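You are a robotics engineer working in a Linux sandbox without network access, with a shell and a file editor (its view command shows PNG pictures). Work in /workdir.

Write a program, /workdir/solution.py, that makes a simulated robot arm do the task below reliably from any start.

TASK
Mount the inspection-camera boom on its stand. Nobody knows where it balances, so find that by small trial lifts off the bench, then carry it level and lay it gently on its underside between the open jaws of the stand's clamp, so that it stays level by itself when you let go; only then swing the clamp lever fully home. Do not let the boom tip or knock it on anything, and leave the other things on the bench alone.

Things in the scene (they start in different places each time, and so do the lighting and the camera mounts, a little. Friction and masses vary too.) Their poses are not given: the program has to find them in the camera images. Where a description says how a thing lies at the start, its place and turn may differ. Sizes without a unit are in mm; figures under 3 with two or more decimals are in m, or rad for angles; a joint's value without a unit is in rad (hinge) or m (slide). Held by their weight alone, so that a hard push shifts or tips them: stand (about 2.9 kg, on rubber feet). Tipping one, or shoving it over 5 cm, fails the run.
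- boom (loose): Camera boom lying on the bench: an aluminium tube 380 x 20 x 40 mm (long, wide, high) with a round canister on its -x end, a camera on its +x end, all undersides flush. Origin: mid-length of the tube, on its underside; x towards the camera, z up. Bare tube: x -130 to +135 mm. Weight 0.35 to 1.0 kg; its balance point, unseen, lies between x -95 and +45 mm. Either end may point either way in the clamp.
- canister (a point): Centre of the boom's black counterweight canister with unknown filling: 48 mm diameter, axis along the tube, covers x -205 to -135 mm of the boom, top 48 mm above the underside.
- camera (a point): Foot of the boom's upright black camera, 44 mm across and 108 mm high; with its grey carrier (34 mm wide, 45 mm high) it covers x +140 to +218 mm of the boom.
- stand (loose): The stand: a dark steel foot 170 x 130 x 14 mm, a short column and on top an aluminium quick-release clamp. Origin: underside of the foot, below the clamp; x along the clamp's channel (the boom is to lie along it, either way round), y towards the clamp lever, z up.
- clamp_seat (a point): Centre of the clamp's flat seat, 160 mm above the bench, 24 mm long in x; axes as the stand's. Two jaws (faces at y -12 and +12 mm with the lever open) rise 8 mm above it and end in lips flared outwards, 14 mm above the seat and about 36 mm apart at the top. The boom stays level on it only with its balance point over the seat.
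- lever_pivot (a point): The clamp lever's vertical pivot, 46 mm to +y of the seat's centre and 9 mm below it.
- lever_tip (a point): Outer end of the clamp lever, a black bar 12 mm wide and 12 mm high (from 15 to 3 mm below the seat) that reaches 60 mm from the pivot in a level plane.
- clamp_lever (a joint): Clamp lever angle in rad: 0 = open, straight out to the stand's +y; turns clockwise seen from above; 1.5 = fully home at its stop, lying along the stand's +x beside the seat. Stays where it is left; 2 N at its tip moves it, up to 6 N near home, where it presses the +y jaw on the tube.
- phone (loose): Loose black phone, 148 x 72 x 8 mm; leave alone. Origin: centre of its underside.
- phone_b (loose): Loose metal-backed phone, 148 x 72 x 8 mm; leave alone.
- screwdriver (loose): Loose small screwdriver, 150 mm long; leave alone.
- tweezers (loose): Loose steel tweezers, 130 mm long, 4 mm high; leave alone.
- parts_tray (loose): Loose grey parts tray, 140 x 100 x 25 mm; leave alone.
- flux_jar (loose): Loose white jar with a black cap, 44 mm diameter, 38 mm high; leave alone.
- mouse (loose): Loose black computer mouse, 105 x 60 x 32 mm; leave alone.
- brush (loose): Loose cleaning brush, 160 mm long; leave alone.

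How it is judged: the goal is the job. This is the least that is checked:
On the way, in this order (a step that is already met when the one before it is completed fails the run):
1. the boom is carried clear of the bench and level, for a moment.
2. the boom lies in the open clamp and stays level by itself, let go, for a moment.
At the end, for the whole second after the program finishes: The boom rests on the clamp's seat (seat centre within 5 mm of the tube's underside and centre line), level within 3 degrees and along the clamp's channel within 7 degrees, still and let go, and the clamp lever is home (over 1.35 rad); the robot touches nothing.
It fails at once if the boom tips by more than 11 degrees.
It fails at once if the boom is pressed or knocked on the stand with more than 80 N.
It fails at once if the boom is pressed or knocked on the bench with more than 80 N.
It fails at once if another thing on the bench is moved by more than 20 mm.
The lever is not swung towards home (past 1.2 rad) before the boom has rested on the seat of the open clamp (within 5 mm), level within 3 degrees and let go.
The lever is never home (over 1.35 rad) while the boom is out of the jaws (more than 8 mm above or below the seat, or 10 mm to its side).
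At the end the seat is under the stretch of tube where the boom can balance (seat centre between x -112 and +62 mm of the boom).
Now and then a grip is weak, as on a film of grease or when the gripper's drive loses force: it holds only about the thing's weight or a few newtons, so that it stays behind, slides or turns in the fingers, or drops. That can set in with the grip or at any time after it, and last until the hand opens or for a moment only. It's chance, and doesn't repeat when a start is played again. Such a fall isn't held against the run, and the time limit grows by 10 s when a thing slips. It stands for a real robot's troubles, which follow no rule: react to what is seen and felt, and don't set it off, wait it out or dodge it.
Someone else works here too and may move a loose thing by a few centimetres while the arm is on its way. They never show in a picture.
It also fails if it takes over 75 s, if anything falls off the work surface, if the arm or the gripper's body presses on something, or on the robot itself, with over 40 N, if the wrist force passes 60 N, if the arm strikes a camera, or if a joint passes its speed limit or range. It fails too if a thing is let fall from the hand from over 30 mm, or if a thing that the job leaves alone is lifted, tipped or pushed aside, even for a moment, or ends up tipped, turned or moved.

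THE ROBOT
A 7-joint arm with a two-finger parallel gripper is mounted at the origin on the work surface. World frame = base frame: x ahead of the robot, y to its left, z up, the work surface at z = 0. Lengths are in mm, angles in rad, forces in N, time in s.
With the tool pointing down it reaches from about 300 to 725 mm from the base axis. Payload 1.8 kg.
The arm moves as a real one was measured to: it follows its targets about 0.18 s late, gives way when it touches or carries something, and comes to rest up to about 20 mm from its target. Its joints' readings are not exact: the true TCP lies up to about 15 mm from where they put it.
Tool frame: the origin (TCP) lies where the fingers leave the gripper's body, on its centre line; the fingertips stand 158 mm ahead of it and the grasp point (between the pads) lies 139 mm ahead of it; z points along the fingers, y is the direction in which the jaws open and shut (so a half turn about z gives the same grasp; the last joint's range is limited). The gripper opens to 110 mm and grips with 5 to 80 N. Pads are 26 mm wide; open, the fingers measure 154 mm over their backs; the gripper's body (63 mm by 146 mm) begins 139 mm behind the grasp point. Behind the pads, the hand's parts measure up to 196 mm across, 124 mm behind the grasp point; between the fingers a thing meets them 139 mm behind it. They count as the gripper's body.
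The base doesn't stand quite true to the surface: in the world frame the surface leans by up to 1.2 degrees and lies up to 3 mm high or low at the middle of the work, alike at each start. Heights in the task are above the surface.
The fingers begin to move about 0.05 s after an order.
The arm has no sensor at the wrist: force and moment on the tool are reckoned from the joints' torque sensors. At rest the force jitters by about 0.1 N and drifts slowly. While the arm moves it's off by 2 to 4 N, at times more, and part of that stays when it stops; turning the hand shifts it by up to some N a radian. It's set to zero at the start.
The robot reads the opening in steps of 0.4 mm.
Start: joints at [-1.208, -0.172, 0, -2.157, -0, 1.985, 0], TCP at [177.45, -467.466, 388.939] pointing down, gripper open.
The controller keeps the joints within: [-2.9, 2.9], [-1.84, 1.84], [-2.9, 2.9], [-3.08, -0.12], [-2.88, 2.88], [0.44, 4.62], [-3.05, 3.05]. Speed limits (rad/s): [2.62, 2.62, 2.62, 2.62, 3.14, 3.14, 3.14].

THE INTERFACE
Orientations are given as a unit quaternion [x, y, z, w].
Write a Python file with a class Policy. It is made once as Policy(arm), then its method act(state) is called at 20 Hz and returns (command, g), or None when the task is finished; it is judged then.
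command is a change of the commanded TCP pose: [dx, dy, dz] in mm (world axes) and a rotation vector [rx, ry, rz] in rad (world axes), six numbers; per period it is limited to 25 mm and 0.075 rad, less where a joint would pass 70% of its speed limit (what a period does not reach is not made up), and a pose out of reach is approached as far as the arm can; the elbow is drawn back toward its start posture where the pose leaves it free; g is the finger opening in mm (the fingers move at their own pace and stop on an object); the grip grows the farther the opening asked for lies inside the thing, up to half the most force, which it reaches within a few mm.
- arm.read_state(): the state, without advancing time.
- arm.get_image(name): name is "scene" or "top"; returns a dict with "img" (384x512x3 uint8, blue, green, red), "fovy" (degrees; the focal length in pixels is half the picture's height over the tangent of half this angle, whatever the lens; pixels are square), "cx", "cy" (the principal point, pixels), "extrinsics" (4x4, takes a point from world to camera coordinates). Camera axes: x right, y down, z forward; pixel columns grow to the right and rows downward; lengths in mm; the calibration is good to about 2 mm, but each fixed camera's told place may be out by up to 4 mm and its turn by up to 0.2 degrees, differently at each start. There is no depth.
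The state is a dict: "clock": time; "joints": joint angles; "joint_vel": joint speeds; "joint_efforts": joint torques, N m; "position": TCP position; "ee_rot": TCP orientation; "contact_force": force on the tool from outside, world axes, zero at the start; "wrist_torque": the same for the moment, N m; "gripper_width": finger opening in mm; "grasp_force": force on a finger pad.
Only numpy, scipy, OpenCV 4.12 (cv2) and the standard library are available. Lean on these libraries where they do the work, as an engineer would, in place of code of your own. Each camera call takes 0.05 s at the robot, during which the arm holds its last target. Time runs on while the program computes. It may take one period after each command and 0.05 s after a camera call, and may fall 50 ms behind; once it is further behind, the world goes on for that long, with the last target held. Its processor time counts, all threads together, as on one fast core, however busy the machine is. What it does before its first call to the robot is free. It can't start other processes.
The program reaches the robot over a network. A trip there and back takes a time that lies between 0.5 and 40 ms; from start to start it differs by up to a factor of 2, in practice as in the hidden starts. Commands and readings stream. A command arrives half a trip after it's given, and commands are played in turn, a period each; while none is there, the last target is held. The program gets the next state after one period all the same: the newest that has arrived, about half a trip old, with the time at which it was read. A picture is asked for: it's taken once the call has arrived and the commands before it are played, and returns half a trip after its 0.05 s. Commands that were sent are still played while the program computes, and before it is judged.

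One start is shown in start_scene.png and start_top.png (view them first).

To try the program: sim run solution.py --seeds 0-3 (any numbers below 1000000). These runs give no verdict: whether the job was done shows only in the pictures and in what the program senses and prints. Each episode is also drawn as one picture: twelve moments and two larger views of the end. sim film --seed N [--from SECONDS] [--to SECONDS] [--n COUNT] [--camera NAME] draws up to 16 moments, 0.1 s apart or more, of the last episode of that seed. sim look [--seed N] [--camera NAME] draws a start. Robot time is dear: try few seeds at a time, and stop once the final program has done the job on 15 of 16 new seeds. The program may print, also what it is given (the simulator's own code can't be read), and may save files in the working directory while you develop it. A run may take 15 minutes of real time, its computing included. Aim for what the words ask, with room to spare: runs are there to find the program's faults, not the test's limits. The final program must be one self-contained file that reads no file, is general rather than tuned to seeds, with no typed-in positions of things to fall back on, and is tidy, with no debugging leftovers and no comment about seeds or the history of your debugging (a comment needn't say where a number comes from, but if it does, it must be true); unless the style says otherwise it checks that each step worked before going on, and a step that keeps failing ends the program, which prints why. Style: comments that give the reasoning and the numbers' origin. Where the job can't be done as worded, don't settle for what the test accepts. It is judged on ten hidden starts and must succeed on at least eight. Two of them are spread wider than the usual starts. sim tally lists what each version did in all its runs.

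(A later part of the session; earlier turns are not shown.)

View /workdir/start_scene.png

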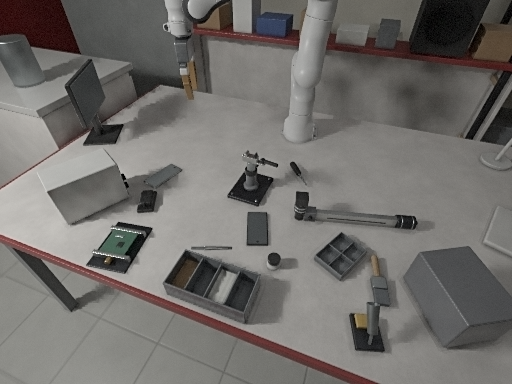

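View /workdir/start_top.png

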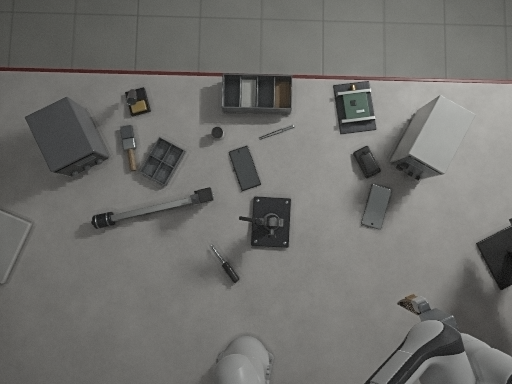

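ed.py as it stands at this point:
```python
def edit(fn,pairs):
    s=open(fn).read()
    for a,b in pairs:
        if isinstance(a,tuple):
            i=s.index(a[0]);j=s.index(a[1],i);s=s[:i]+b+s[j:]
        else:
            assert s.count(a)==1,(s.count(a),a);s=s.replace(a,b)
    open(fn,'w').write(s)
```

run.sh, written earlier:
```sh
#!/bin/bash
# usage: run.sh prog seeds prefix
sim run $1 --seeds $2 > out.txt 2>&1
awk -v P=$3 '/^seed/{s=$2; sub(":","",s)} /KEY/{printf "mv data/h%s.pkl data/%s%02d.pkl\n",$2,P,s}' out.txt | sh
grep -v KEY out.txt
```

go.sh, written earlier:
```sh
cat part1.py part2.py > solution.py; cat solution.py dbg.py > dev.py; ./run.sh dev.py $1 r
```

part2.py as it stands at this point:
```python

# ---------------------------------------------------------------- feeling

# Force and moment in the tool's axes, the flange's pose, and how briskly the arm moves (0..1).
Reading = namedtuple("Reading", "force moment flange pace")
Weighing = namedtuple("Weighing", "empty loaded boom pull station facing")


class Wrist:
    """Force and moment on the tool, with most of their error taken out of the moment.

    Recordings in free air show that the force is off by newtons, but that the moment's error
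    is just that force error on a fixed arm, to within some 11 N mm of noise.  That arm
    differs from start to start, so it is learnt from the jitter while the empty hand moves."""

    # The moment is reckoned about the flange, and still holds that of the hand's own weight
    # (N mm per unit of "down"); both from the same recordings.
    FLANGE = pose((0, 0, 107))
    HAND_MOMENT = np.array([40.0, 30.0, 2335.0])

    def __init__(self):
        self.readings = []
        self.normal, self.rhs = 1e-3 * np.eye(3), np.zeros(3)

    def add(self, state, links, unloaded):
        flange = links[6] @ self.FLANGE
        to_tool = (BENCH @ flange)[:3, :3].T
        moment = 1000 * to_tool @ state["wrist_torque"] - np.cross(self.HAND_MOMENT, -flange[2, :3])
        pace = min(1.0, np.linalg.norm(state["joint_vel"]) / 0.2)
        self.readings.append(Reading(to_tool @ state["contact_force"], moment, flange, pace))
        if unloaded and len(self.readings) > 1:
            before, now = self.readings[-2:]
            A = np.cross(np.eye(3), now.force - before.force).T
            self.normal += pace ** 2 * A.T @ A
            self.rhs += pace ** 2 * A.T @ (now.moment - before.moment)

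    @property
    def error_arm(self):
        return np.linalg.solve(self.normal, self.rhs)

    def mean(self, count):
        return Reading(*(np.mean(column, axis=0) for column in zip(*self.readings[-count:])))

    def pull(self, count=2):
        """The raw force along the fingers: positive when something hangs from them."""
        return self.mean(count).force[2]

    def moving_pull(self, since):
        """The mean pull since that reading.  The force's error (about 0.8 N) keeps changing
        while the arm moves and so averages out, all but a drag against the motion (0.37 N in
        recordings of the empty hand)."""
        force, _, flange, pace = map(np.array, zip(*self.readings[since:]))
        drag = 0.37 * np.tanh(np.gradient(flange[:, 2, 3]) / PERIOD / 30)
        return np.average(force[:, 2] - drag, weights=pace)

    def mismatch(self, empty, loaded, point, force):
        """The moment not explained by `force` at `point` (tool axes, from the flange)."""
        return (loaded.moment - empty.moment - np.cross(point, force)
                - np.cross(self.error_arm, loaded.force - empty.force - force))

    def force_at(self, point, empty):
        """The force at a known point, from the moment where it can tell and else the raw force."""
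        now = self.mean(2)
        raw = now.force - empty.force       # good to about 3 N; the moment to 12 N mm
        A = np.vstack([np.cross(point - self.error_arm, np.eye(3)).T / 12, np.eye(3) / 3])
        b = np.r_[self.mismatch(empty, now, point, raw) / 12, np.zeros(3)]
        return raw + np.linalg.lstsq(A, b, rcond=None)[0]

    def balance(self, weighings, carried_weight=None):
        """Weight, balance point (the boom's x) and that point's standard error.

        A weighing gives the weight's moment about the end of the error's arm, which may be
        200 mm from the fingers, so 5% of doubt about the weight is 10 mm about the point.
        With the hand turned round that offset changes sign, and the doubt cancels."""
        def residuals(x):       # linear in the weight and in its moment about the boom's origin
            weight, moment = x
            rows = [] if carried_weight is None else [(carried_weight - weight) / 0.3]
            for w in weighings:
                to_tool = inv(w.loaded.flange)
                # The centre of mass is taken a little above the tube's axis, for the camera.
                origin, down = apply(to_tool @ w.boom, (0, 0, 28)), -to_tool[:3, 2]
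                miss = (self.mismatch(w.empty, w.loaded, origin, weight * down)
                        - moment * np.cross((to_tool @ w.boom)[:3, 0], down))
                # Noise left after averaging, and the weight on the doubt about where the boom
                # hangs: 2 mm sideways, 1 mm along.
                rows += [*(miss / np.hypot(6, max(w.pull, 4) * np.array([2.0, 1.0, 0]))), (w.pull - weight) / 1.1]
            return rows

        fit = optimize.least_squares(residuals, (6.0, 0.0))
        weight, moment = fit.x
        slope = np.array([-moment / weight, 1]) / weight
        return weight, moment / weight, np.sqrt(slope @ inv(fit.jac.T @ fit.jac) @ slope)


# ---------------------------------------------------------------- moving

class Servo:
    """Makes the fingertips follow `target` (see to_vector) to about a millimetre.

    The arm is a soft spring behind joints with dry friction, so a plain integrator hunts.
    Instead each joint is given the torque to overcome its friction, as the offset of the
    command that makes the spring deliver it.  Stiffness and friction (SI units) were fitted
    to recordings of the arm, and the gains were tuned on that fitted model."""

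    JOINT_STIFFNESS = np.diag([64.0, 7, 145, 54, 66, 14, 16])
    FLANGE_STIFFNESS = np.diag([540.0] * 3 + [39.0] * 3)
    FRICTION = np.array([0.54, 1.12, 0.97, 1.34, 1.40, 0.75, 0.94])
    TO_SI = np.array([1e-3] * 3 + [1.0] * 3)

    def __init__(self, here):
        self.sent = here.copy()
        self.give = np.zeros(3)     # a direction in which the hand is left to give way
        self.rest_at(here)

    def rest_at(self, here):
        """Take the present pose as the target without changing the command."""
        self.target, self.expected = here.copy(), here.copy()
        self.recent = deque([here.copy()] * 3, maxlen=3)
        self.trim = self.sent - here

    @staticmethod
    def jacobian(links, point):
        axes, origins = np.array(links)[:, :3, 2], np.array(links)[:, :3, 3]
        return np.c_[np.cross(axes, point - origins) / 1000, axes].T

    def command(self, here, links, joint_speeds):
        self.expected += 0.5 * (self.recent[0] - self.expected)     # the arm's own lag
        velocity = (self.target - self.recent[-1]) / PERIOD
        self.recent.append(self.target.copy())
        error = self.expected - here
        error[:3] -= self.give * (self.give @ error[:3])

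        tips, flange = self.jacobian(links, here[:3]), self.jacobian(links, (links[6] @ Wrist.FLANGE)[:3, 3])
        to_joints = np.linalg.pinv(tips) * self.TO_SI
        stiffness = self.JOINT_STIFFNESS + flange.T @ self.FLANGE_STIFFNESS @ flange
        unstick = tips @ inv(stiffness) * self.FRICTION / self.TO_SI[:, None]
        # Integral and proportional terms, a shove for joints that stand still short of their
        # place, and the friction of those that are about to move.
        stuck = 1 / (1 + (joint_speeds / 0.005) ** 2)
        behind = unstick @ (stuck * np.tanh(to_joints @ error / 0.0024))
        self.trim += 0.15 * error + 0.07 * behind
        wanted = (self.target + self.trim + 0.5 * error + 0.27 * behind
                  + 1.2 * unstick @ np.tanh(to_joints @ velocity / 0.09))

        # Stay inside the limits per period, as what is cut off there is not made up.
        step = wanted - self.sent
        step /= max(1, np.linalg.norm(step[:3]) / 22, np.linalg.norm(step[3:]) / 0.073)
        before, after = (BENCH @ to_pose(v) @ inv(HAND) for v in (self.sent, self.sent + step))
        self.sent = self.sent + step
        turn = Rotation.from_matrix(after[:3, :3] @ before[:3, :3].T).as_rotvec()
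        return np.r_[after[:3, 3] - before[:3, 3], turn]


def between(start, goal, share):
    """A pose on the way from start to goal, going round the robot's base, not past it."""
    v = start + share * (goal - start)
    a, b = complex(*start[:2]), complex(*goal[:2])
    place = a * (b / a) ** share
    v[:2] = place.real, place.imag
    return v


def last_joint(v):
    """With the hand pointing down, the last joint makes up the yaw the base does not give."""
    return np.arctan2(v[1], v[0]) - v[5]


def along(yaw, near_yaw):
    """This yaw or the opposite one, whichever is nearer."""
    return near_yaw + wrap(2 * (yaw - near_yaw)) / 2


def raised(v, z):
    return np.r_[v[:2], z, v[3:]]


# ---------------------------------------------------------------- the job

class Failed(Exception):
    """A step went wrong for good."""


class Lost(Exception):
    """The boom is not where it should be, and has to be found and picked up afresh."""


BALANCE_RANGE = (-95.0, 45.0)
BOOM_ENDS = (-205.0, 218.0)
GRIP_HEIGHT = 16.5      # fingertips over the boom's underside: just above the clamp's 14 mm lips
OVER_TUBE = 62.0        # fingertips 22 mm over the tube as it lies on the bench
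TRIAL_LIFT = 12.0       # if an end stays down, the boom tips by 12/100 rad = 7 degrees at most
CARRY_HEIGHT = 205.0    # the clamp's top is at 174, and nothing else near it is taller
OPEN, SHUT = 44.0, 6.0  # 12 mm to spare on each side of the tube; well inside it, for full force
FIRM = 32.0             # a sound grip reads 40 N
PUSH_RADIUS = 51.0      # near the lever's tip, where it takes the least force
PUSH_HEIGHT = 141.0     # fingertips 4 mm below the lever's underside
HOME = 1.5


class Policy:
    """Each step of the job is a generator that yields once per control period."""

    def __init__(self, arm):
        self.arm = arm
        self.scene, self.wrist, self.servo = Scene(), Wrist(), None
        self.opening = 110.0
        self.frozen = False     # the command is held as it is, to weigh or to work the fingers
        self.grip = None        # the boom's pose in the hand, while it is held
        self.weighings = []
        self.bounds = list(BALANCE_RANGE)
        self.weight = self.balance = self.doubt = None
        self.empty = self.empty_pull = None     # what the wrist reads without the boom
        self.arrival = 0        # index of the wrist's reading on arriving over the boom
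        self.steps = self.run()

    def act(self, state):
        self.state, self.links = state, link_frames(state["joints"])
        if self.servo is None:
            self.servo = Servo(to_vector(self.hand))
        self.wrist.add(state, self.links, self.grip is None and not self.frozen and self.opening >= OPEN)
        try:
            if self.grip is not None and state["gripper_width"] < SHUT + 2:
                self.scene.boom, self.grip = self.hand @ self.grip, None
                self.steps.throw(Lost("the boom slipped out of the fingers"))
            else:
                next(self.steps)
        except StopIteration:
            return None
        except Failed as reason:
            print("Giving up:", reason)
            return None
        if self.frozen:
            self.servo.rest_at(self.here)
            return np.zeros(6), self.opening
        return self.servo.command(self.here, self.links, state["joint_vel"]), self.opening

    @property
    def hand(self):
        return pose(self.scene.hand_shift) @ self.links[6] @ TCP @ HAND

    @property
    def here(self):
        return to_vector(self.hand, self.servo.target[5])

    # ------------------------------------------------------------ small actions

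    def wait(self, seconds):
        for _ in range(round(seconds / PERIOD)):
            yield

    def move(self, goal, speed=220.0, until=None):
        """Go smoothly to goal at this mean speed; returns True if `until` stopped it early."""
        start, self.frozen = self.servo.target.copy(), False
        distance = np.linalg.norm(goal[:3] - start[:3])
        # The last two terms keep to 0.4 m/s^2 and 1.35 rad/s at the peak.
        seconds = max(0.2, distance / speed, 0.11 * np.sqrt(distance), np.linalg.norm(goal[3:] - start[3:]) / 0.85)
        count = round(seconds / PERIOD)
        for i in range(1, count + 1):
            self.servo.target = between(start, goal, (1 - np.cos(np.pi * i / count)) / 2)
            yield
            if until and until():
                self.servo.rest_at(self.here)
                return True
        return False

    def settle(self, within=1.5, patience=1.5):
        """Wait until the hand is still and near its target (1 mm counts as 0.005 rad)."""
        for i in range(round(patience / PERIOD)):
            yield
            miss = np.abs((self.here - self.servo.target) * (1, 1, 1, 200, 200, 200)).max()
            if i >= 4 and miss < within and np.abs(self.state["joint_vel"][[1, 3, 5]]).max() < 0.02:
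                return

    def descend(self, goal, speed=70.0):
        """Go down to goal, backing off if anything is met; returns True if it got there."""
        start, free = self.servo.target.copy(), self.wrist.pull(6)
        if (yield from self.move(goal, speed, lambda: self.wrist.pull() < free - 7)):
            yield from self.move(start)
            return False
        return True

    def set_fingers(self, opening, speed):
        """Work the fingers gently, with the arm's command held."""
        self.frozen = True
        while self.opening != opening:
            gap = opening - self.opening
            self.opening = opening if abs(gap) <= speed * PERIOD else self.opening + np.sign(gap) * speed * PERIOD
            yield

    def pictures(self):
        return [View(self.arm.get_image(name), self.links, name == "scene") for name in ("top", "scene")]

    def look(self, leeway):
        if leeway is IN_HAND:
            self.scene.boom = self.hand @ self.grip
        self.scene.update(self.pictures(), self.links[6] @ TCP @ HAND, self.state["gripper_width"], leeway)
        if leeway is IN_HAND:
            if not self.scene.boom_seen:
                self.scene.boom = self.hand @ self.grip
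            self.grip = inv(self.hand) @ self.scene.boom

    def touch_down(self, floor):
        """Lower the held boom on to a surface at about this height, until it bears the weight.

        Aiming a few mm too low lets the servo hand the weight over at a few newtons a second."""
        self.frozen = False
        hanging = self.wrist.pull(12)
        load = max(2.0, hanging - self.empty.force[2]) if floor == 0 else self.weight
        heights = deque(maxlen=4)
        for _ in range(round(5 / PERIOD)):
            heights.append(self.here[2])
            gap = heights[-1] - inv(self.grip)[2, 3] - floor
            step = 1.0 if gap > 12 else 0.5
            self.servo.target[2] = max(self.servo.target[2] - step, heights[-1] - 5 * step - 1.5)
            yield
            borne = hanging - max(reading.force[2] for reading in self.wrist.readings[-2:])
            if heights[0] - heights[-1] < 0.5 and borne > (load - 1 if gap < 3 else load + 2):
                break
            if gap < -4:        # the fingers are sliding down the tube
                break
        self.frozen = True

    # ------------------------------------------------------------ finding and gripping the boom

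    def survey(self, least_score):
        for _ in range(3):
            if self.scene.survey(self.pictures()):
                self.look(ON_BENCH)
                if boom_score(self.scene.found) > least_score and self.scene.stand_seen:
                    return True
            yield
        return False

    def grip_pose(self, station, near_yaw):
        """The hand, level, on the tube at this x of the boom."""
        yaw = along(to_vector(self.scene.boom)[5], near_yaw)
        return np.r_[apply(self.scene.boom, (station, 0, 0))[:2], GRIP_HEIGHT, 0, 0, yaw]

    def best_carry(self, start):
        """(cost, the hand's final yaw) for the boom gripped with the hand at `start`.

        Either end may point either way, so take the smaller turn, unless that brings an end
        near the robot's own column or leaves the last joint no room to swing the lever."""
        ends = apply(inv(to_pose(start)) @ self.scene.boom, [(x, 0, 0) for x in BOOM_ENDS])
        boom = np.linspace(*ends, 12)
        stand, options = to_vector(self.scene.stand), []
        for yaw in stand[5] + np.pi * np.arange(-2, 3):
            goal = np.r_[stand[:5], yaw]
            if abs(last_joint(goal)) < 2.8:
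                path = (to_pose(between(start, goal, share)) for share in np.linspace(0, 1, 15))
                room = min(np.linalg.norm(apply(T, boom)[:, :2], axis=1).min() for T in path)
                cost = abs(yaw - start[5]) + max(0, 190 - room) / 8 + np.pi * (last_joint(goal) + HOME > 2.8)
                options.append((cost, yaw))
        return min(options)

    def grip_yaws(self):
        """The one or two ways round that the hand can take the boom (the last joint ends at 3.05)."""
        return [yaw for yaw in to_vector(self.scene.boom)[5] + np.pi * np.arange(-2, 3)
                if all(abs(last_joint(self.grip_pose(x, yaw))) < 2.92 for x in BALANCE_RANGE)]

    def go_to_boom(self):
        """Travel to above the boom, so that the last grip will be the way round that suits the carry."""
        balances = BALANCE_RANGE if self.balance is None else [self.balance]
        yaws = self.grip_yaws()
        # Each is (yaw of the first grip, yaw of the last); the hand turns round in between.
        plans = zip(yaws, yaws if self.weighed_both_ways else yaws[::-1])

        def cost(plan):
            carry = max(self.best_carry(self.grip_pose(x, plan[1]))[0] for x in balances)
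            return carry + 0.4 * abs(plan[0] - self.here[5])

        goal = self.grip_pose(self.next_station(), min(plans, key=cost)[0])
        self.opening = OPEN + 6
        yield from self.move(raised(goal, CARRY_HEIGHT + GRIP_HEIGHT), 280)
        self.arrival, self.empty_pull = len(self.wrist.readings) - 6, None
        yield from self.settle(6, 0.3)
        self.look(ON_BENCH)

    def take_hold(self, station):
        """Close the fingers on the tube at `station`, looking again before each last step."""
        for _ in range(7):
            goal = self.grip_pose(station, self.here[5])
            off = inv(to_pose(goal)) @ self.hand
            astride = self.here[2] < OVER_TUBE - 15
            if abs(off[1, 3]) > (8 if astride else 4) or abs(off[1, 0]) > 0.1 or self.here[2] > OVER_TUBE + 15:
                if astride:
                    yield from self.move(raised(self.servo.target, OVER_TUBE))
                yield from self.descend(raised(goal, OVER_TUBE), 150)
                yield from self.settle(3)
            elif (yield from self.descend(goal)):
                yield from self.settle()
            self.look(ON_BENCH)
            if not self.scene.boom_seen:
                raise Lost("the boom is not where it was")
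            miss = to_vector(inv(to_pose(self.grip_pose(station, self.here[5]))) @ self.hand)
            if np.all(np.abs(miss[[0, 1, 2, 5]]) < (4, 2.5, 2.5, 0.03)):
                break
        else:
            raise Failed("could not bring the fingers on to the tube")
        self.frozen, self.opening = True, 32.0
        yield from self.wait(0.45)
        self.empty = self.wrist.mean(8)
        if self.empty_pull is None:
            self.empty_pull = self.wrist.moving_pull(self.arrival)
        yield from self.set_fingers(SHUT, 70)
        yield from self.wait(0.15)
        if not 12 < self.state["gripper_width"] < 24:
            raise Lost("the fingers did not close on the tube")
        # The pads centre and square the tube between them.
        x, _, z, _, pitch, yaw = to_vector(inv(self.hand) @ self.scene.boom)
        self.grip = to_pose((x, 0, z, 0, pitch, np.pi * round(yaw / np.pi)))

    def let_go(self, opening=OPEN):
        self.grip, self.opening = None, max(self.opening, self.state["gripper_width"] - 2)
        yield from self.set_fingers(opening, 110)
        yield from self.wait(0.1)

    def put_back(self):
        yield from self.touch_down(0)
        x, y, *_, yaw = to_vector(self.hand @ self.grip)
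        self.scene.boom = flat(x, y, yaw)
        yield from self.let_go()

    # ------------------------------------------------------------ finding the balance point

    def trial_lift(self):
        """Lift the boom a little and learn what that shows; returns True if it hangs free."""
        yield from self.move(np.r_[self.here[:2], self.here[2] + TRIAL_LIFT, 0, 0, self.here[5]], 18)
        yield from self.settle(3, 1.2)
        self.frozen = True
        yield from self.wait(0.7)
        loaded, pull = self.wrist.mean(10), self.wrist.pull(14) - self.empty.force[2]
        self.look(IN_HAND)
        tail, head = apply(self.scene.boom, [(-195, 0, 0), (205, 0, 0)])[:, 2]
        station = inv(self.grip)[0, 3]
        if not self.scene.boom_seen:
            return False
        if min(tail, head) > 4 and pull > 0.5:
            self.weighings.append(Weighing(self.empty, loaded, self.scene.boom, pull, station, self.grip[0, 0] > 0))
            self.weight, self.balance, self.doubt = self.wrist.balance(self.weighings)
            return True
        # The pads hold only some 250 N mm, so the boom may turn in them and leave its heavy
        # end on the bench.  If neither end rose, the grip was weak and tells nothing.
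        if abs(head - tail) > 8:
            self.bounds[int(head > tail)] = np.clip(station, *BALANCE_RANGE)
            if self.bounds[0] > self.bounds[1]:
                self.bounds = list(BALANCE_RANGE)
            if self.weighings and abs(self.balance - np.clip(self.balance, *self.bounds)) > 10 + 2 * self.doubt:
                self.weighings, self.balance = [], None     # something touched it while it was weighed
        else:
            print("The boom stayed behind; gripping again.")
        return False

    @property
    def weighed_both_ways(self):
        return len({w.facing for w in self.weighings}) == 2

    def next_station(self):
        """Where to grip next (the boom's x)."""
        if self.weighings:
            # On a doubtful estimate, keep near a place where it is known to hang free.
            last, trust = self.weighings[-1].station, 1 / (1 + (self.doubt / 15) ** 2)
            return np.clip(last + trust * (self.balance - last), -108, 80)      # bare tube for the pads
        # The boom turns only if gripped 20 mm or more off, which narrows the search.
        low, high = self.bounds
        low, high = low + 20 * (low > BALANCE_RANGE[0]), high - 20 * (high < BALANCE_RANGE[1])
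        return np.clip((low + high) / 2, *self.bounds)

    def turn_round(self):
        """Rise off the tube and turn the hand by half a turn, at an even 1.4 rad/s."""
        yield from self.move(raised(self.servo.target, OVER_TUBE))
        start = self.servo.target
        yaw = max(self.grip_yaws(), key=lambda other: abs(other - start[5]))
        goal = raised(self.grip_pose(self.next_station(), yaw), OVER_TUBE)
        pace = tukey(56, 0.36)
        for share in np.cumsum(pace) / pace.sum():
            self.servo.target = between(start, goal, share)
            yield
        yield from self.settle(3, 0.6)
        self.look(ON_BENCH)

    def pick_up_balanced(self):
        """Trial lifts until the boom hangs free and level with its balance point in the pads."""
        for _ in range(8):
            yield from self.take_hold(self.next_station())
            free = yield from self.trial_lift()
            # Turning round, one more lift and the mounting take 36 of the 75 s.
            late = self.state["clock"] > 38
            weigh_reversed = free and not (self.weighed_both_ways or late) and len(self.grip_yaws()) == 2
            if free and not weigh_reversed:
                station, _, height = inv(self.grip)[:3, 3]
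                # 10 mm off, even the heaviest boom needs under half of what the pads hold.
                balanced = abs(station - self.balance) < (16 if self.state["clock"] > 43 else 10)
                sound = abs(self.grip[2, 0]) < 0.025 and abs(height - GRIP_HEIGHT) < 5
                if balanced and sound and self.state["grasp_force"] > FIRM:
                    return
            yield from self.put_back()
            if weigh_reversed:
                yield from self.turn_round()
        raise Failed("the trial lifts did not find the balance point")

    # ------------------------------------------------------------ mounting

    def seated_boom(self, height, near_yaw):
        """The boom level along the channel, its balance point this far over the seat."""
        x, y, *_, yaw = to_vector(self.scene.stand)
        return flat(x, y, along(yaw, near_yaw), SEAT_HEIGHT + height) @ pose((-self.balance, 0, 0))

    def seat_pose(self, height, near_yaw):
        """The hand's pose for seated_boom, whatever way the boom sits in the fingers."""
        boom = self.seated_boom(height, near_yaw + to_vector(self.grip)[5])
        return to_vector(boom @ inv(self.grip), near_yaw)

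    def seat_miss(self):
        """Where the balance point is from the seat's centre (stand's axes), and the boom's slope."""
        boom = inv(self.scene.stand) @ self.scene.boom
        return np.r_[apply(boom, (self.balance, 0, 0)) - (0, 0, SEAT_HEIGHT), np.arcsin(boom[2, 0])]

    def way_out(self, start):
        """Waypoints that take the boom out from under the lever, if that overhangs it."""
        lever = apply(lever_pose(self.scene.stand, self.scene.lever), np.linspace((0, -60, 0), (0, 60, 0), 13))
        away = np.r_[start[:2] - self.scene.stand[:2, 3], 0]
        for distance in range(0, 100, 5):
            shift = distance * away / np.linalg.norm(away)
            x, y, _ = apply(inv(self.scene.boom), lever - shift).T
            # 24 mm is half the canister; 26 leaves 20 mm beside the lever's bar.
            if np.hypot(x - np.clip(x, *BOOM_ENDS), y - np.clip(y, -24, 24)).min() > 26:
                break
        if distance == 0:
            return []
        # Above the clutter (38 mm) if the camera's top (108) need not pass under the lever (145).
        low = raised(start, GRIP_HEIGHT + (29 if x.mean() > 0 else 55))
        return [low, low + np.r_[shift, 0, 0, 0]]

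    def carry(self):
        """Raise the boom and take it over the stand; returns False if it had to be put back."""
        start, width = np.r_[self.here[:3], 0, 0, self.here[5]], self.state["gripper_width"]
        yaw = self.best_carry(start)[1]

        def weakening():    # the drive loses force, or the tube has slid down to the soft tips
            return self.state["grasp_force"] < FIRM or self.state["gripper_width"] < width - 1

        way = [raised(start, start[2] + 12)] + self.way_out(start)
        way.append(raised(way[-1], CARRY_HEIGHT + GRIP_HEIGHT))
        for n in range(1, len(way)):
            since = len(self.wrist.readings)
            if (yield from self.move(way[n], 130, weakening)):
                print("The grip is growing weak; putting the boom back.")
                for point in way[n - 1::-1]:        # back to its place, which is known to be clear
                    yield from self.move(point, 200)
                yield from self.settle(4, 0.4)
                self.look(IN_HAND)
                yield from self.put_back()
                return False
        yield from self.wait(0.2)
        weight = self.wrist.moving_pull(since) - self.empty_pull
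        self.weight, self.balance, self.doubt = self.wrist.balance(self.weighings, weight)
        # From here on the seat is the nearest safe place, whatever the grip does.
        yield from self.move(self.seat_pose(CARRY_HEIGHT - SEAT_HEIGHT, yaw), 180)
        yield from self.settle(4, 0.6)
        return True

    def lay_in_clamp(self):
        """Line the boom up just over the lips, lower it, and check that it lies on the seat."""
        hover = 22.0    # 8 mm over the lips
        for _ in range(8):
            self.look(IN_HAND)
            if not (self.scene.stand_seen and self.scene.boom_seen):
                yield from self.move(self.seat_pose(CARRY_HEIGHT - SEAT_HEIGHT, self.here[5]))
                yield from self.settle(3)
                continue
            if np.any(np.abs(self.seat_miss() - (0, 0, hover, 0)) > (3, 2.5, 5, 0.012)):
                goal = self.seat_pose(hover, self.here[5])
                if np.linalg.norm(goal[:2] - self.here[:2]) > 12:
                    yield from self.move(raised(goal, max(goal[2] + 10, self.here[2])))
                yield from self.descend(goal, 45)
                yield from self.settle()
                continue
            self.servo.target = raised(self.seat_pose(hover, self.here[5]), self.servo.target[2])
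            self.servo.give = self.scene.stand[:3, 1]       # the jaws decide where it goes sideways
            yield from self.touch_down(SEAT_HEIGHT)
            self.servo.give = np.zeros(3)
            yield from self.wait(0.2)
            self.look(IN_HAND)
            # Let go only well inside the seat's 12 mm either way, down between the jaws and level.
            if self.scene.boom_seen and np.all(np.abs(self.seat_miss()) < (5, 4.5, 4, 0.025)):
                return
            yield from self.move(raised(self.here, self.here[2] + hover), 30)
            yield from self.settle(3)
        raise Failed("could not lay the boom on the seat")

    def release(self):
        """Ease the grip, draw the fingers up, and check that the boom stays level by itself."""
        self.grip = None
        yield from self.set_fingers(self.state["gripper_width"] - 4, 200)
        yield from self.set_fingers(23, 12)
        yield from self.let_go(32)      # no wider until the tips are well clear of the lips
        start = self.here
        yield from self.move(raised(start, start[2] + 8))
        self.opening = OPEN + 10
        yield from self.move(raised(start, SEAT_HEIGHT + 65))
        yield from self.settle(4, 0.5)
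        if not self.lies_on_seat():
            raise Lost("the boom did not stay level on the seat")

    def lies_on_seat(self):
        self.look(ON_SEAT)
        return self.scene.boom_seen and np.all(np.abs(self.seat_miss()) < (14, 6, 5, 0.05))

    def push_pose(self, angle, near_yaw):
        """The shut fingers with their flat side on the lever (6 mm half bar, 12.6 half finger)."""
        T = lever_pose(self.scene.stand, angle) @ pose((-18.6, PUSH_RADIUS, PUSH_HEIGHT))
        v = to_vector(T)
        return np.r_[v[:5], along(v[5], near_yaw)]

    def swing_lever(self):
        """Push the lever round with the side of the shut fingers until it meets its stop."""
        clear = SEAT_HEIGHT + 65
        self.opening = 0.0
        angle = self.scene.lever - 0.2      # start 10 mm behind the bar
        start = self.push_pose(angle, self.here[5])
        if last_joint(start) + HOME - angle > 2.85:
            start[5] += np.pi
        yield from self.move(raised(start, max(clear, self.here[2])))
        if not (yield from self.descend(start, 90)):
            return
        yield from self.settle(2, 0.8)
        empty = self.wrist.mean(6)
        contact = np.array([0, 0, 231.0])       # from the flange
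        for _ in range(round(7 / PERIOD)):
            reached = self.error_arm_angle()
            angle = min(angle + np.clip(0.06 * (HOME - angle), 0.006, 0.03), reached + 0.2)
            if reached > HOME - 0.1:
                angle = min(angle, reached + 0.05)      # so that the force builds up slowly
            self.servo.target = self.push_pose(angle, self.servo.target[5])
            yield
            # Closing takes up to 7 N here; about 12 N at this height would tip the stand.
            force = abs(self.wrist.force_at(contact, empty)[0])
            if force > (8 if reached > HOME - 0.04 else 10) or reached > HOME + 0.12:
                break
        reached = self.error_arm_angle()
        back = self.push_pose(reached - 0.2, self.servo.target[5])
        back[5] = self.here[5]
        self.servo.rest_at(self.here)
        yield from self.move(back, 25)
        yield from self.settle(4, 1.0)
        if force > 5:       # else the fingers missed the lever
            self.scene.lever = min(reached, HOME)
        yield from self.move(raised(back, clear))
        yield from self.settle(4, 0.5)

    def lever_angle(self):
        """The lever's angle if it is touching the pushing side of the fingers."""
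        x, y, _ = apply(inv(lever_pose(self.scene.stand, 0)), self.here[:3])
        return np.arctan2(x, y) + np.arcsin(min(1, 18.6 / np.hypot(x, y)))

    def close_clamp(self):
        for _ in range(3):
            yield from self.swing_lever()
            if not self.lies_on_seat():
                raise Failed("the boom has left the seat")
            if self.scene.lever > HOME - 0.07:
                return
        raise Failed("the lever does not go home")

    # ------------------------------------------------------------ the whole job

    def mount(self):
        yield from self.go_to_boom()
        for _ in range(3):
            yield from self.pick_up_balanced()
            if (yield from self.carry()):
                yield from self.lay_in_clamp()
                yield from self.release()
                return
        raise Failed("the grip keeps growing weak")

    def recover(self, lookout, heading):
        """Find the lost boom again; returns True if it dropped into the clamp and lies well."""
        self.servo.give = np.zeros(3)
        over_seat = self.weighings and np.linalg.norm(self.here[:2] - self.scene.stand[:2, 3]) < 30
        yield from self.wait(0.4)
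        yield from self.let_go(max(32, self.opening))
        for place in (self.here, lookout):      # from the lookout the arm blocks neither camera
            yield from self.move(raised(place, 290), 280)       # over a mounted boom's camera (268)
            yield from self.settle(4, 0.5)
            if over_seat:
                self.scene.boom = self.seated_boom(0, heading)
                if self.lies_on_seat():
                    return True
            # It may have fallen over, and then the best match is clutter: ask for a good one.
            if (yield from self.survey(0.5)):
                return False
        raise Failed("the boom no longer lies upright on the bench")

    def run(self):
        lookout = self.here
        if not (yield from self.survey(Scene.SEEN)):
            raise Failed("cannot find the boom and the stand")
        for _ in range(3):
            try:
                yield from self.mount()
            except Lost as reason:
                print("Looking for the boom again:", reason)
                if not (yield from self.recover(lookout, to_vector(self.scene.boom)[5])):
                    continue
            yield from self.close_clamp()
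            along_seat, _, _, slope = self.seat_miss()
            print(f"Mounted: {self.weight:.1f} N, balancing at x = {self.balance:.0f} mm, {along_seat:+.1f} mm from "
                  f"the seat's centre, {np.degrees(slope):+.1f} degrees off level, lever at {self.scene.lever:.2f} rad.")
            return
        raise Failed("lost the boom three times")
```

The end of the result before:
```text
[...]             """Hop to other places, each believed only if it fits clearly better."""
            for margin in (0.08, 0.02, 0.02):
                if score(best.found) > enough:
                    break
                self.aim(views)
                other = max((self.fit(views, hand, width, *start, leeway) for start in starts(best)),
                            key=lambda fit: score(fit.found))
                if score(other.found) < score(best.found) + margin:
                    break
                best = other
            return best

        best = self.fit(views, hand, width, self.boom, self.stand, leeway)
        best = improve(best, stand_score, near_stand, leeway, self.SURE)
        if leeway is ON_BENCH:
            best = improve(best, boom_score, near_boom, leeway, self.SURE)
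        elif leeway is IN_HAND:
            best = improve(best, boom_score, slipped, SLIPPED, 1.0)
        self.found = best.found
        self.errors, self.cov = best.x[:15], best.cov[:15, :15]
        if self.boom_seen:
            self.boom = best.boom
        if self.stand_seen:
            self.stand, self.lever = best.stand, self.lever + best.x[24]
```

```bash
cd /workdir && sed -i 's/self.error_arm_angle()/self.lever_angle()/' part2.py && python3 - <<'E'
from ed import edit
edit('part2.py',[('''            print(f"Mounted: {self.weight:.1f} N, balancing at x = {self.balance:.0f} mm, {along_seat:+.1f} mm from "
                  f"the seat's centre, {np.degrees(slope):+.1f} degrees off level, lever at {self.scene.lever:.2f} rad.")''','''            print(f"Mounted: {self.weight:.1f} N, balancing at x = {self.balance:.0f} mm, "
                  f"{along_seat:+.1f} mm from the seat's centre, {np.degrees(slope):+.1f} degrees off level, "
                  f"lever at {self.scene.lever:.2f} rad.")''')])
E
sed -n 315,432p part2.py; ./go.sh 1005; cat out.txt
```

```text
            yield
            borne = hanging - max(reading.force[2] for reading in self.wrist.readings[-2:])
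            if heights[0] - heights[-1] < 0.5 and borne > (load - 1 if gap < 3 else load + 2):
                break
            if gap < -4:        # the fingers are sliding down the tube
                break
        self.frozen = True

    # ------------------------------------------------------------ finding and gripping the boom

    def survey(self, least_score):
        for _ in range(3):
            if self.scene.survey(self.pictures()):
                self.look(ON_BENCH)
                if boom_score(self.scene.found) > least_score and self.scene.stand_seen:
                    return True
            yield
        return False

    def grip_pose(self, station, near_yaw):
        """The hand, level, on the tube at this x of the boom."""
        yaw = along(to_vector(self.scene.boom)[5], near_yaw)
        return np.r_[apply(self.scene.boom, (station, 0, 0))[:2], GRIP_HEIGHT, 0, 0, yaw]

    def best_carry(self, start):
        """(cost, the hand's final yaw) for the boom gripped with the hand at `start`.

        Either end may point either way, so take the smaller turn, unless that brings an end
        near the robot's own column or leaves the last joint no room to swing the lever."""
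        ends = apply(inv(to_pose(start)) @ self.scene.boom, [(x, 0, 0) for x in BOOM_ENDS])
        boom = np.linspace(*ends, 12)
        stand, options = to_vector(self.scene.stand), []
        for yaw in stand[5] + np.pi * np.arange(-2, 3):
            goal = np.r_[stand[:5], yaw]
            if abs(last_joint(goal)) < 2.8:
                path = (to_pose(between(start, goal, share)) for share in np.linspace(0, 1, 15))
                room = min(np.linalg.norm(apply(T, boom)[:, :2], axis=1).min() for T in path)
                cost = abs(yaw - start[5]) + max(0, 190 - room) / 8 + np.pi * (last_joint(goal) + HOME > 2.8)
                options.append((cost, yaw))
        return min(options)

    def grip_yaws(self):
        """The one or two ways round that the hand can take the boom (the last joint ends at 3.05)."""
        return [yaw for yaw in to_vector(self.scene.boom)[5] + np.pi * np.arange(-2, 3)
                if all(abs(last_joint(self.grip_pose(x, yaw))) < 2.92 for x in BALANCE_RANGE)]

    def go_to_boom(self):
        """Travel to above the boom, so that the last grip will be the way round that suits the carry."""
        balances = BALANCE_RANGE if self.balance is None else [self.balance]
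        yaws = self.grip_yaws()
        # Each is (yaw of the first grip, yaw of the last); the hand turns round in between.
        plans = zip(yaws, yaws if self.weighed_both_ways else yaws[::-1])

        def cost(plan):
            carry = max(self.best_carry(self.grip_pose(x, plan[1]))[0] for x in balances)
            return carry + 0.4 * abs(plan[0] - self.here[5])

        goal = self.grip_pose(self.next_station(), min(plans, key=cost)[0])
        self.opening = OPEN + 6
        yield from self.move(raised(goal, CARRY_HEIGHT + GRIP_HEIGHT), 280)
        self.arrival, self.empty_pull = len(self.wrist.readings) - 6, None
        yield from self.settle(6, 0.3)
        self.look(ON_BENCH)

    def take_hold(self, station):
        """Close the fingers on the tube at `station`, looking again before each last step."""
        for _ in range(7):
            goal = self.grip_pose(station, self.here[5])
            off = inv(to_pose(goal)) @ self.hand
            astride = self.here[2] < OVER_TUBE - 15
            if abs(off[1, 3]) > (8 if astride else 4) or abs(off[1, 0]) > 0.1 or self.here[2] > OVER_TUBE + 15:
                if astride:
                    yield from self.move(raised(self.servo.target, OVER_TUBE))
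                yield from self.descend(raised(goal, OVER_TUBE), 150)
                yield from self.settle(3)
            elif (yield from self.descend(goal)):
                yield from self.settle()
            self.look(ON_BENCH)
            if not self.scene.boom_seen:
                raise Lost("the boom is not where it was")
            miss = to_vector(inv(to_pose(self.grip_pose(station, self.here[5]))) @ self.hand)
            if np.all(np.abs(miss[[0, 1, 2, 5]]) < (4, 2.5, 2.5, 0.03)):
                break
        else:
            raise Failed("could not bring the fingers on to the tube")
        self.frozen, self.opening = True, 32.0
        yield from self.wait(0.45)
        self.empty = self.wrist.mean(8)
        if self.empty_pull is None:
            self.empty_pull = self.wrist.moving_pull(self.arrival)
        yield from self.set_fingers(SHUT, 70)
        yield from self.wait(0.15)
        if not 12 < self.state["gripper_width"] < 24:
            raise Lost("the fingers did not close on the tube")
        # The pads centre and square the tube between them.
        x, _, z, _, pitch, yaw = to_vector(inv(self.hand) @ self.scene.boom)
        self.grip = to_pose((x, 0, z, 0, pitch, np.pi * round(yaw / np.pi)))

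    def let_go(self, opening=OPEN):
        self.grip, self.opening = None, max(self.opening, self.state["gripper_width"] - 2)
        yield from self.set_fingers(opening, 110)
        yield from self.wait(0.1)

    def put_back(self):
        yield from self.touch_down(0)
        x, y, *_, yaw = to_vector(self.hand @ self.grip)
        self.scene.boom = flat(x, y, yaw)
        yield from self.let_go()

    # ------------------------------------------------------------ finding the balance point

    def trial_lift(self):
        """Lift the boom a little and learn what that shows; returns True if it hangs free."""
        yield from self.move(np.r_[self.here[:2], self.here[2] + TRIAL_LIFT, 0, 0, self.here[5]], 18)
        yield from self.settle(3, 1.2)
        self.frozen = True
        yield from self.wait(0.7)
        loaded, pull = self.wrist.mean(10), self.wrist.pull(14) - self.empty.force[2]
seed 1005: ran (51.45 s, 0.3 s of it while the program computed)
  peaks (forces smoothed over 0.04 s; joint_speed as a share of its limit): {'wrist_N': 9.16, 'joint_speed': 0.46}
  printed:
    0.0 survey z-0.0 hand [502.8  72.7 234.   -0.1   0.6  71.2] sh [-0.3 -0.1  0.7] b0.73 s0.78 f0.66 l0.77 
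    3.3 go_to_boo z-0.0 hand [-22.4   2.8 220.7  -0.2   0.1  -0. ] sh [-0.4 -2.   0.5] b0.73 s0.71 f0.56 l0.70 
    5.1 take_hold z0.0 hand [-23.4  -2.1  60.3  -0.5  -0.3  -0.2] sh [-0.2 -1.3  0.2] b0.67 s0.70 f0.67 l0.68 
    6.8 take_hold z0.0 hand [-25.3   2.5  16.9   0.2  -0.1  -0.1] sh [ 0.1 -1.4  0.1] b0.69 s0.69 f0.66 l0.64 
    7.4 take_hold z0.0 hand [-24.9   0.   16.8   0.   -0.1  -0. ] sh [ 0.1 -1.2 -0. ] b0.73 s0.68 f0.54 l0.67 
    10.3 trial_lif z11.0 hand [-25.   -0.3  17.2   0.    2.7  -0.1] sh [-0.1 -1.  -0. ] b0.81 s0.78 f0.32 l0.76 
      LIFT not free [-95. -25.]
    14.4 take_hold z-0.0 hand [-68.4   0.6  15.1  -0.    0.   -0.1] sh [-0.1 -1.1  0. ] b0.70 s0.78 f0.68 l0.77 
    17.3 trial_lif z11.5 hand [-69.2   0.   16.7   0.   -0.   -0. ] sh [-0.3 -1.1 -0.1] b0.73 s0.80 f0.32 l0.78 
      LIFT free at -69.2 pull 10.24 W 7.94 xc -81.7 +-3.3 alone [  7.9 -81.7   3.3] r [ 102.9  101.5 -263. ]
    24.2 turn_roun z-0.0 hand [ -80.6    0.6   61.8    0.1   -0.1 -179.2] sh [-0.1 -1.3 -0.1] b0.68 s0.72 f0.74 l0.70 
    25.7 take_hold z-0.0 hand [-82.7   0.5  17.7  -0.   -0.  179.8] sh [ 0.  -1.1 -0.2] b0.69 s0.72 f0.54 l0.68 
    28.6 trial_lif z10.7 hand [-80.5   0.   15.1   0.   -0.2 179.9] sh [-0.2 -0.9 -0.2] b0.70 s0.79 f0.37 l0.78 
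      LIFT free at -80.5 pull 7.29 W 8.03 xc -79.3 +-0.9 alone [  8.  -78.6   2.4] r [ 100.3   99.8 -267.2]
      CARRY pull 8.19 W 8.03 xc -79.3 +-0.9
    32.5 lay_in_cl z204.4 hand [-80.8  -0.3  15.1  -0.   -0.2 180. ] sh [-0.2 -1.3 -0.6] b0.66 s0.65 f0.62 l0.63 MISS [-1.4 -4.3 44.3  0.1] lev 0.07
    34.3 lay_in_cl z181.3 hand [-80.9  -0.3  15.1   0.   -0.2 179.9] sh [-0.1 -0.9 -0.6] b0.58 s0.62 f0.59 l0.62 MISS [ 1.   0.  21.3 -0. ] lev 0.06
    37.1 lay_in_cl z159.5 hand [-80.9  -0.4  15.1   0.   -0.3 179.9] sh [-0.1 -0.7 -0.5] b0.56 s0.69 f0.60 l0.77 MISS [ 1.7 -0.3 -0.  -0.3] lev 0.07
    39.5 lies_on_s z159.4 hand [-85.4  -3.2  67.5  -0.4   0.7 179.9] sh [-0.2 -0.9 -0.4] b0.66 s0.66 f0.71 l0.69 MISS [ 1.8 -0.1 -0.  -0.4] lev 0.07
      LEVER reached 1.519
    50.0 lies_on_s z159.5 hand [-123.   -79.7   65.     0.    -0.1   90.3] sh [-0.2 -0.9 -0.3] b0.70 s0.71 f0.79 l0.76 MISS [ 1.8 -2.2  0.  -0.4] lev 1.52
    Mounted: 8.0 N, balancing at x = -79 mm, +1.8 mm from the seat's centre, -0.4 degrees off level, lever at 1.52 rad.
seed 1005 drawn, picture: /workdir/pics/film_134_1005.png
1 run
seed 1005: ran (51.45 s, 0.3 s of it while the program computed)
  peaks (forces smoothed over 0.04 s; joint_speed as a share of its limit): {'wrist_N': 9.16, 'joint_speed': 0.46}
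  printed:
    0.0 survey z-0.0 hand [502.8  72.7 234.   -0.1   0.6  71.2] sh [-0.3 -0.1  0.7] b0.73 s0.78 f0.66 l0.77 
    3.3 go_to_boo z-0.0 hand [-22.4   2.8 220.7  -0.2   0.1  -0. ] sh [-0.4 -2.   0.5] b0.73 s0.71 f0.56 l0.70 
    5.1 take_hold z0.0 hand [-23.4  -2.1  60.3  -0.5  -0.3  -0.2] sh [-0.2 -1.3  0.2] b0.67 s0.70 f0.67 l0.68 
    6.8 take_hold z0.0 hand [-25.3   2.5  16.9   0.2  -0.1  -0.1] sh [ 0.1 -1.4  0.1] b0.69 s0.69 f0.66 l0.64 
    7.4 take_hold z0.0 hand [-24.9   0.   16.8   0.   -0.1  -0. ] sh [ 0.1 -1.2 -0. ] b0.73 s0.68 f0.54 l0.67 
    10.3 trial_lif z11.0 hand [-25.   -0.3  17.2   0.    2.7  -0.1] sh [-0.1 -1.  -0. ] b0.81 s0.78 f0.32 l0.76 
      LIFT not free [-95. -25.]
    14.4 take_hold z-0.0 hand [-68.4   0.6  15.1  -0.    0.   -0.1] sh [-0.1 -1.1  0. ] b0.70 s0.78 f0.68 l0.77 
    17.3 trial_lif z11.5 hand [-69.2   0.   16.7   0.   -0.   -0. ] sh [-0.3 -1.1 -0.1] b0.73 s0.80 f0.32 l0.78 
      LIFT free at -69.2 pull 10.24 W 7.94 xc -81.7 +-3.3 alone [  7.9 -81.7   3.3] r [ 102.9  101.5 -263. ]
    24.2 turn_roun z-0.0 hand [ -80.6    0.6   61.8    0.1   -0.1 -179.2] sh [-0.1 -1.3 -0.1] b0.68 s0.72 f0.74 l0.70 
    25.7 take_hold z-0.0 hand [-82.7   0.5  17.7  -0.   -0.  179.8] sh [ 0.  -1.1 -0.2] b0.69 s0.72 f0.54 l0.68 
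    28.6 trial_lif z10.7 hand [-80.5   0.   15.1   0.   -0.2 179.9] sh [-0.2 -0.9 -0.2] b0.70 s0.79 f0.37 l0.78 
      LIFT free at -80.5 pull 7.29 W 8.03 xc -79.3 +-0.9 alone [  8.  -78.6   2.4] r [ 100.3   99.8 -267.2]
      CARRY pull 8.19 W 8.03 xc -79.3 +-0.9
    32.5 lay_in_cl z204.4 hand [-80.8  -0.3  15.1  -0.   -0.2 180. ] sh [-0.2 -1.3 -0.6] b0.66 s0.65 f0.62 l0.63 MISS [-1.4 -4.3 44.3  0.1] lev 0.07
    34.3 lay_in_cl z181.3 hand [-80.9  -0.3  15.1   0.   -0.2 179.9] sh [-0.1 -0.9 -0.6] b0.58 s0.62 f0.59 l0.62 MISS [ 1.   0.  21.3 -0. ] lev 0.06
    37.1 lay_in_cl z159.5 hand [-80.9  -0.4  15.1   0.   -0.3 179.9] sh [-0.1 -0.7 -0.5] b0.56 s0.69 f0.60 l0.77 MISS [ 1.7 -0.3 -0.  -0.3] lev 0.07
    39.5 lies_on_s z159.4 hand [-85.4  -3.2  67.5  -0.4   0.7 179.9] sh [-0.2 -0.9 -0.4] b0.66 s0.66 f0.71 l0.69 MISS [ 1.8 -0.1 -0.  -0.4] lev 0.07
      LEVER reached 1.519
    50.0 lies_on_s z159.5 hand [-123.   -79.7   65.     0.    -0.1   90.3] sh [-0.2 -0.9 -0.3] b0.70 s0.71 f0.79 l0.76 MISS [ 1.8 -2.2  0.  -0.4] lev 1.52
    Mounted: 8.0 N, balancing at x = -79 mm, +1.8 mm from the seat's centre, -0.4 degrees off level, lever at 1.52 rad.
    KEY 29924
seed 1005 drawn, picture: /workdir/pics/film_134_1005.png
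1 run
```

View /workdir/pics/film_133_1005.png

```bash
cd /workdir && cat run.sh inj.py; ls pics | tail -5; sim tally | tail -20
```

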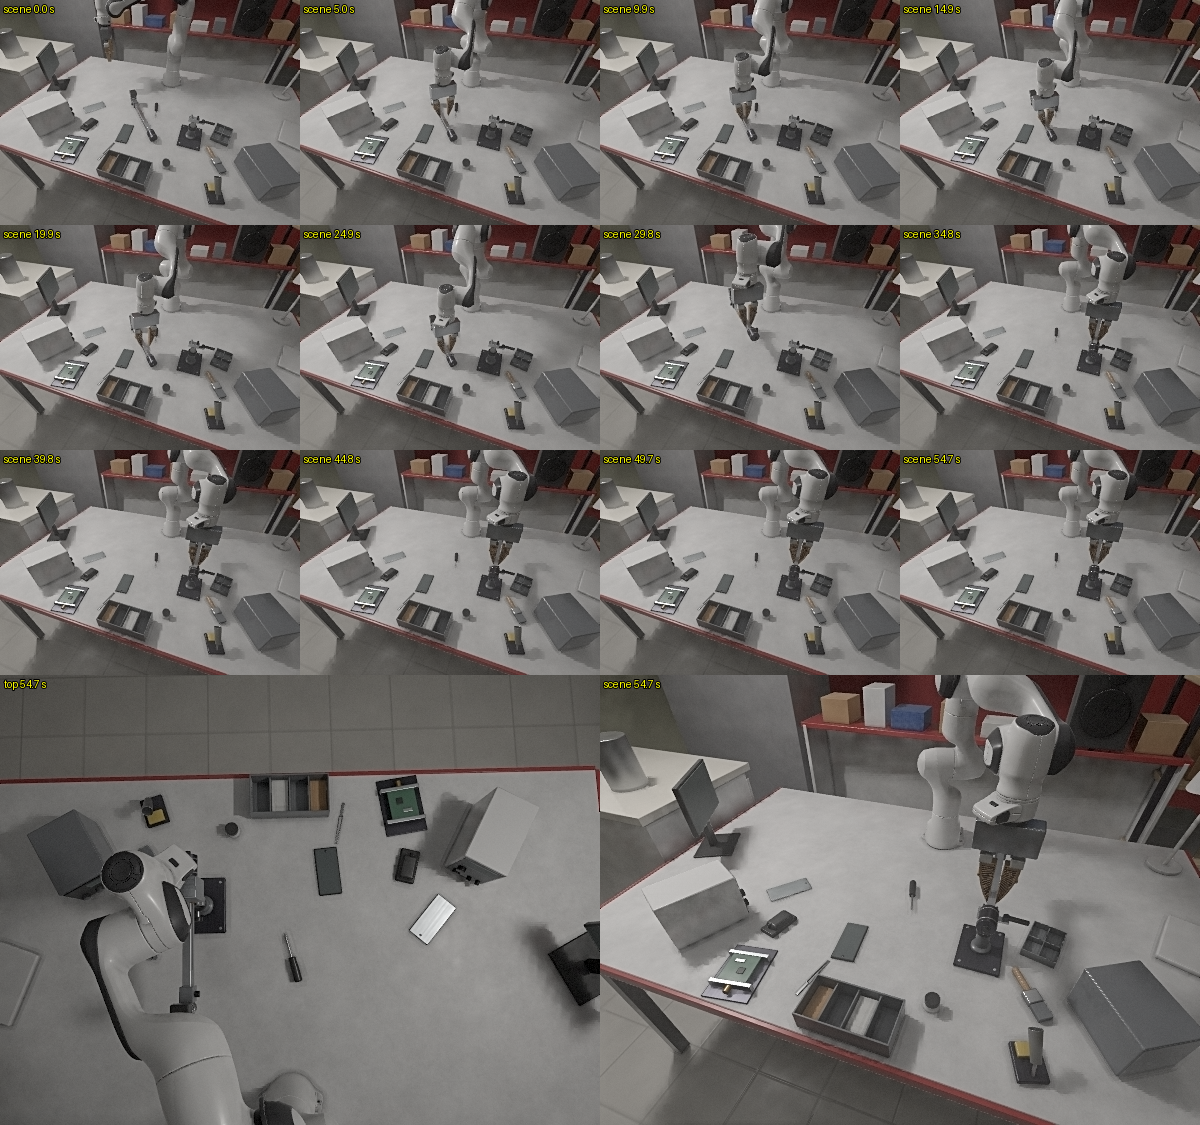

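```text
#!/bin/bash
# usage: run.sh prog seeds prefix
sim run $1 --seeds $2 > out.txt 2>&1
awk -v P=$3 '/^seed/{s=$2; sub(":","",s)} /KEY/{printf "mv data/h%s.pkl data/%s%02d.pkl\n",$2,P,s}' out.txt | sh
grep -v KEY out.txt

_Q=Policy
class Policy(_Q):
    done=False; until=None
    def act(s,st):
        w=s.where() if s.servo else []
        if s.servo and not s.done and s.grip is not None and TRIG(w,s.here[2]):
            s.done=True; s.until=st['clock']+DUR; print('  INJECT',st['clock'],s.here[2])
        on=s.until is not None and st['clock']<s.until and s.grip is not None
        if on and MODE=='force': st=dict(st,grasp_force=20.)
        c=super().act(st)
        if c is not None and on and MODE=='open': c=(c[0],G)
        return c
film_51_18.png
film_51_19.png
look_1.png
look_2.png
part_0_6.png
versions 1-5: 29 runs
version 6, dev.py: 2 runs, on seeds 0-1; peak wrist force 9 N, highest fall 0 mm, largest shift of a thing to be left alone 0 mm
version 7, dev.py: 4 runs, on seeds 0,2-4; peak wrist force 8 N, highest fall 0 mm, largest shift of a thing to be left alone 0 mm
version 8, dev.py: 6 runs, on seeds 4-9; peak wrist force 9 N, highest fall 0 mm, largest shift of a thing to be left alone 0 mm
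version 9, dev.py: 10 runs, on seeds 10-19; peak wrist force 10 N, highest fall 0 mm, largest shift of a thing to be left alone 0 mm
version 10, grab.py: 60 runs, on seeds 20-79; peak wrist force 0 N, highest fall 0 mm, largest shift of a thing to be left alone 0 mm
version 11, dev.py: 6 runs, on seeds 38,54-55,69,72,79; peak wrist force 9 N, highest fall 40 mm, largest shift of a thing to be left alone 0 mm
version 12, dev.py: 5 runs, on seeds 5,12-13,38,54; peak wrist force 8 N, highest fall 0 mm, largest shift of a thing to be left alone 0 mm
version 13, dev.py: 1 runs, on seeds 79; peak wrist force 9 N, highest fall 0 mm, largest shift of a thing to be left alone 0 mm
version 14, dev.py: 1 runs, on seeds 11; peak wrist force 7 N, highest fall 0 mm, largest shift of a thing to be left alone 0 mm
version 15, dev.py: 1 runs, on seeds 6; peak wrist force 6 N, highest fall 145 mm, largest shift of a thing to be left alone 0 mm
version 16, solution.py: 8 runs, on seeds 1000-1007; peak wrist force 10 N, highest fall 0 mm, largest shift of a thing to be left alone 0 mm
version 17, dev.py: 1 runs, on seeds 1005; peak wrist force 9 N, highest fall 0 mm, largest shift of a thing to be left alone 0 mm
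The program as it stands hasn't run.
```

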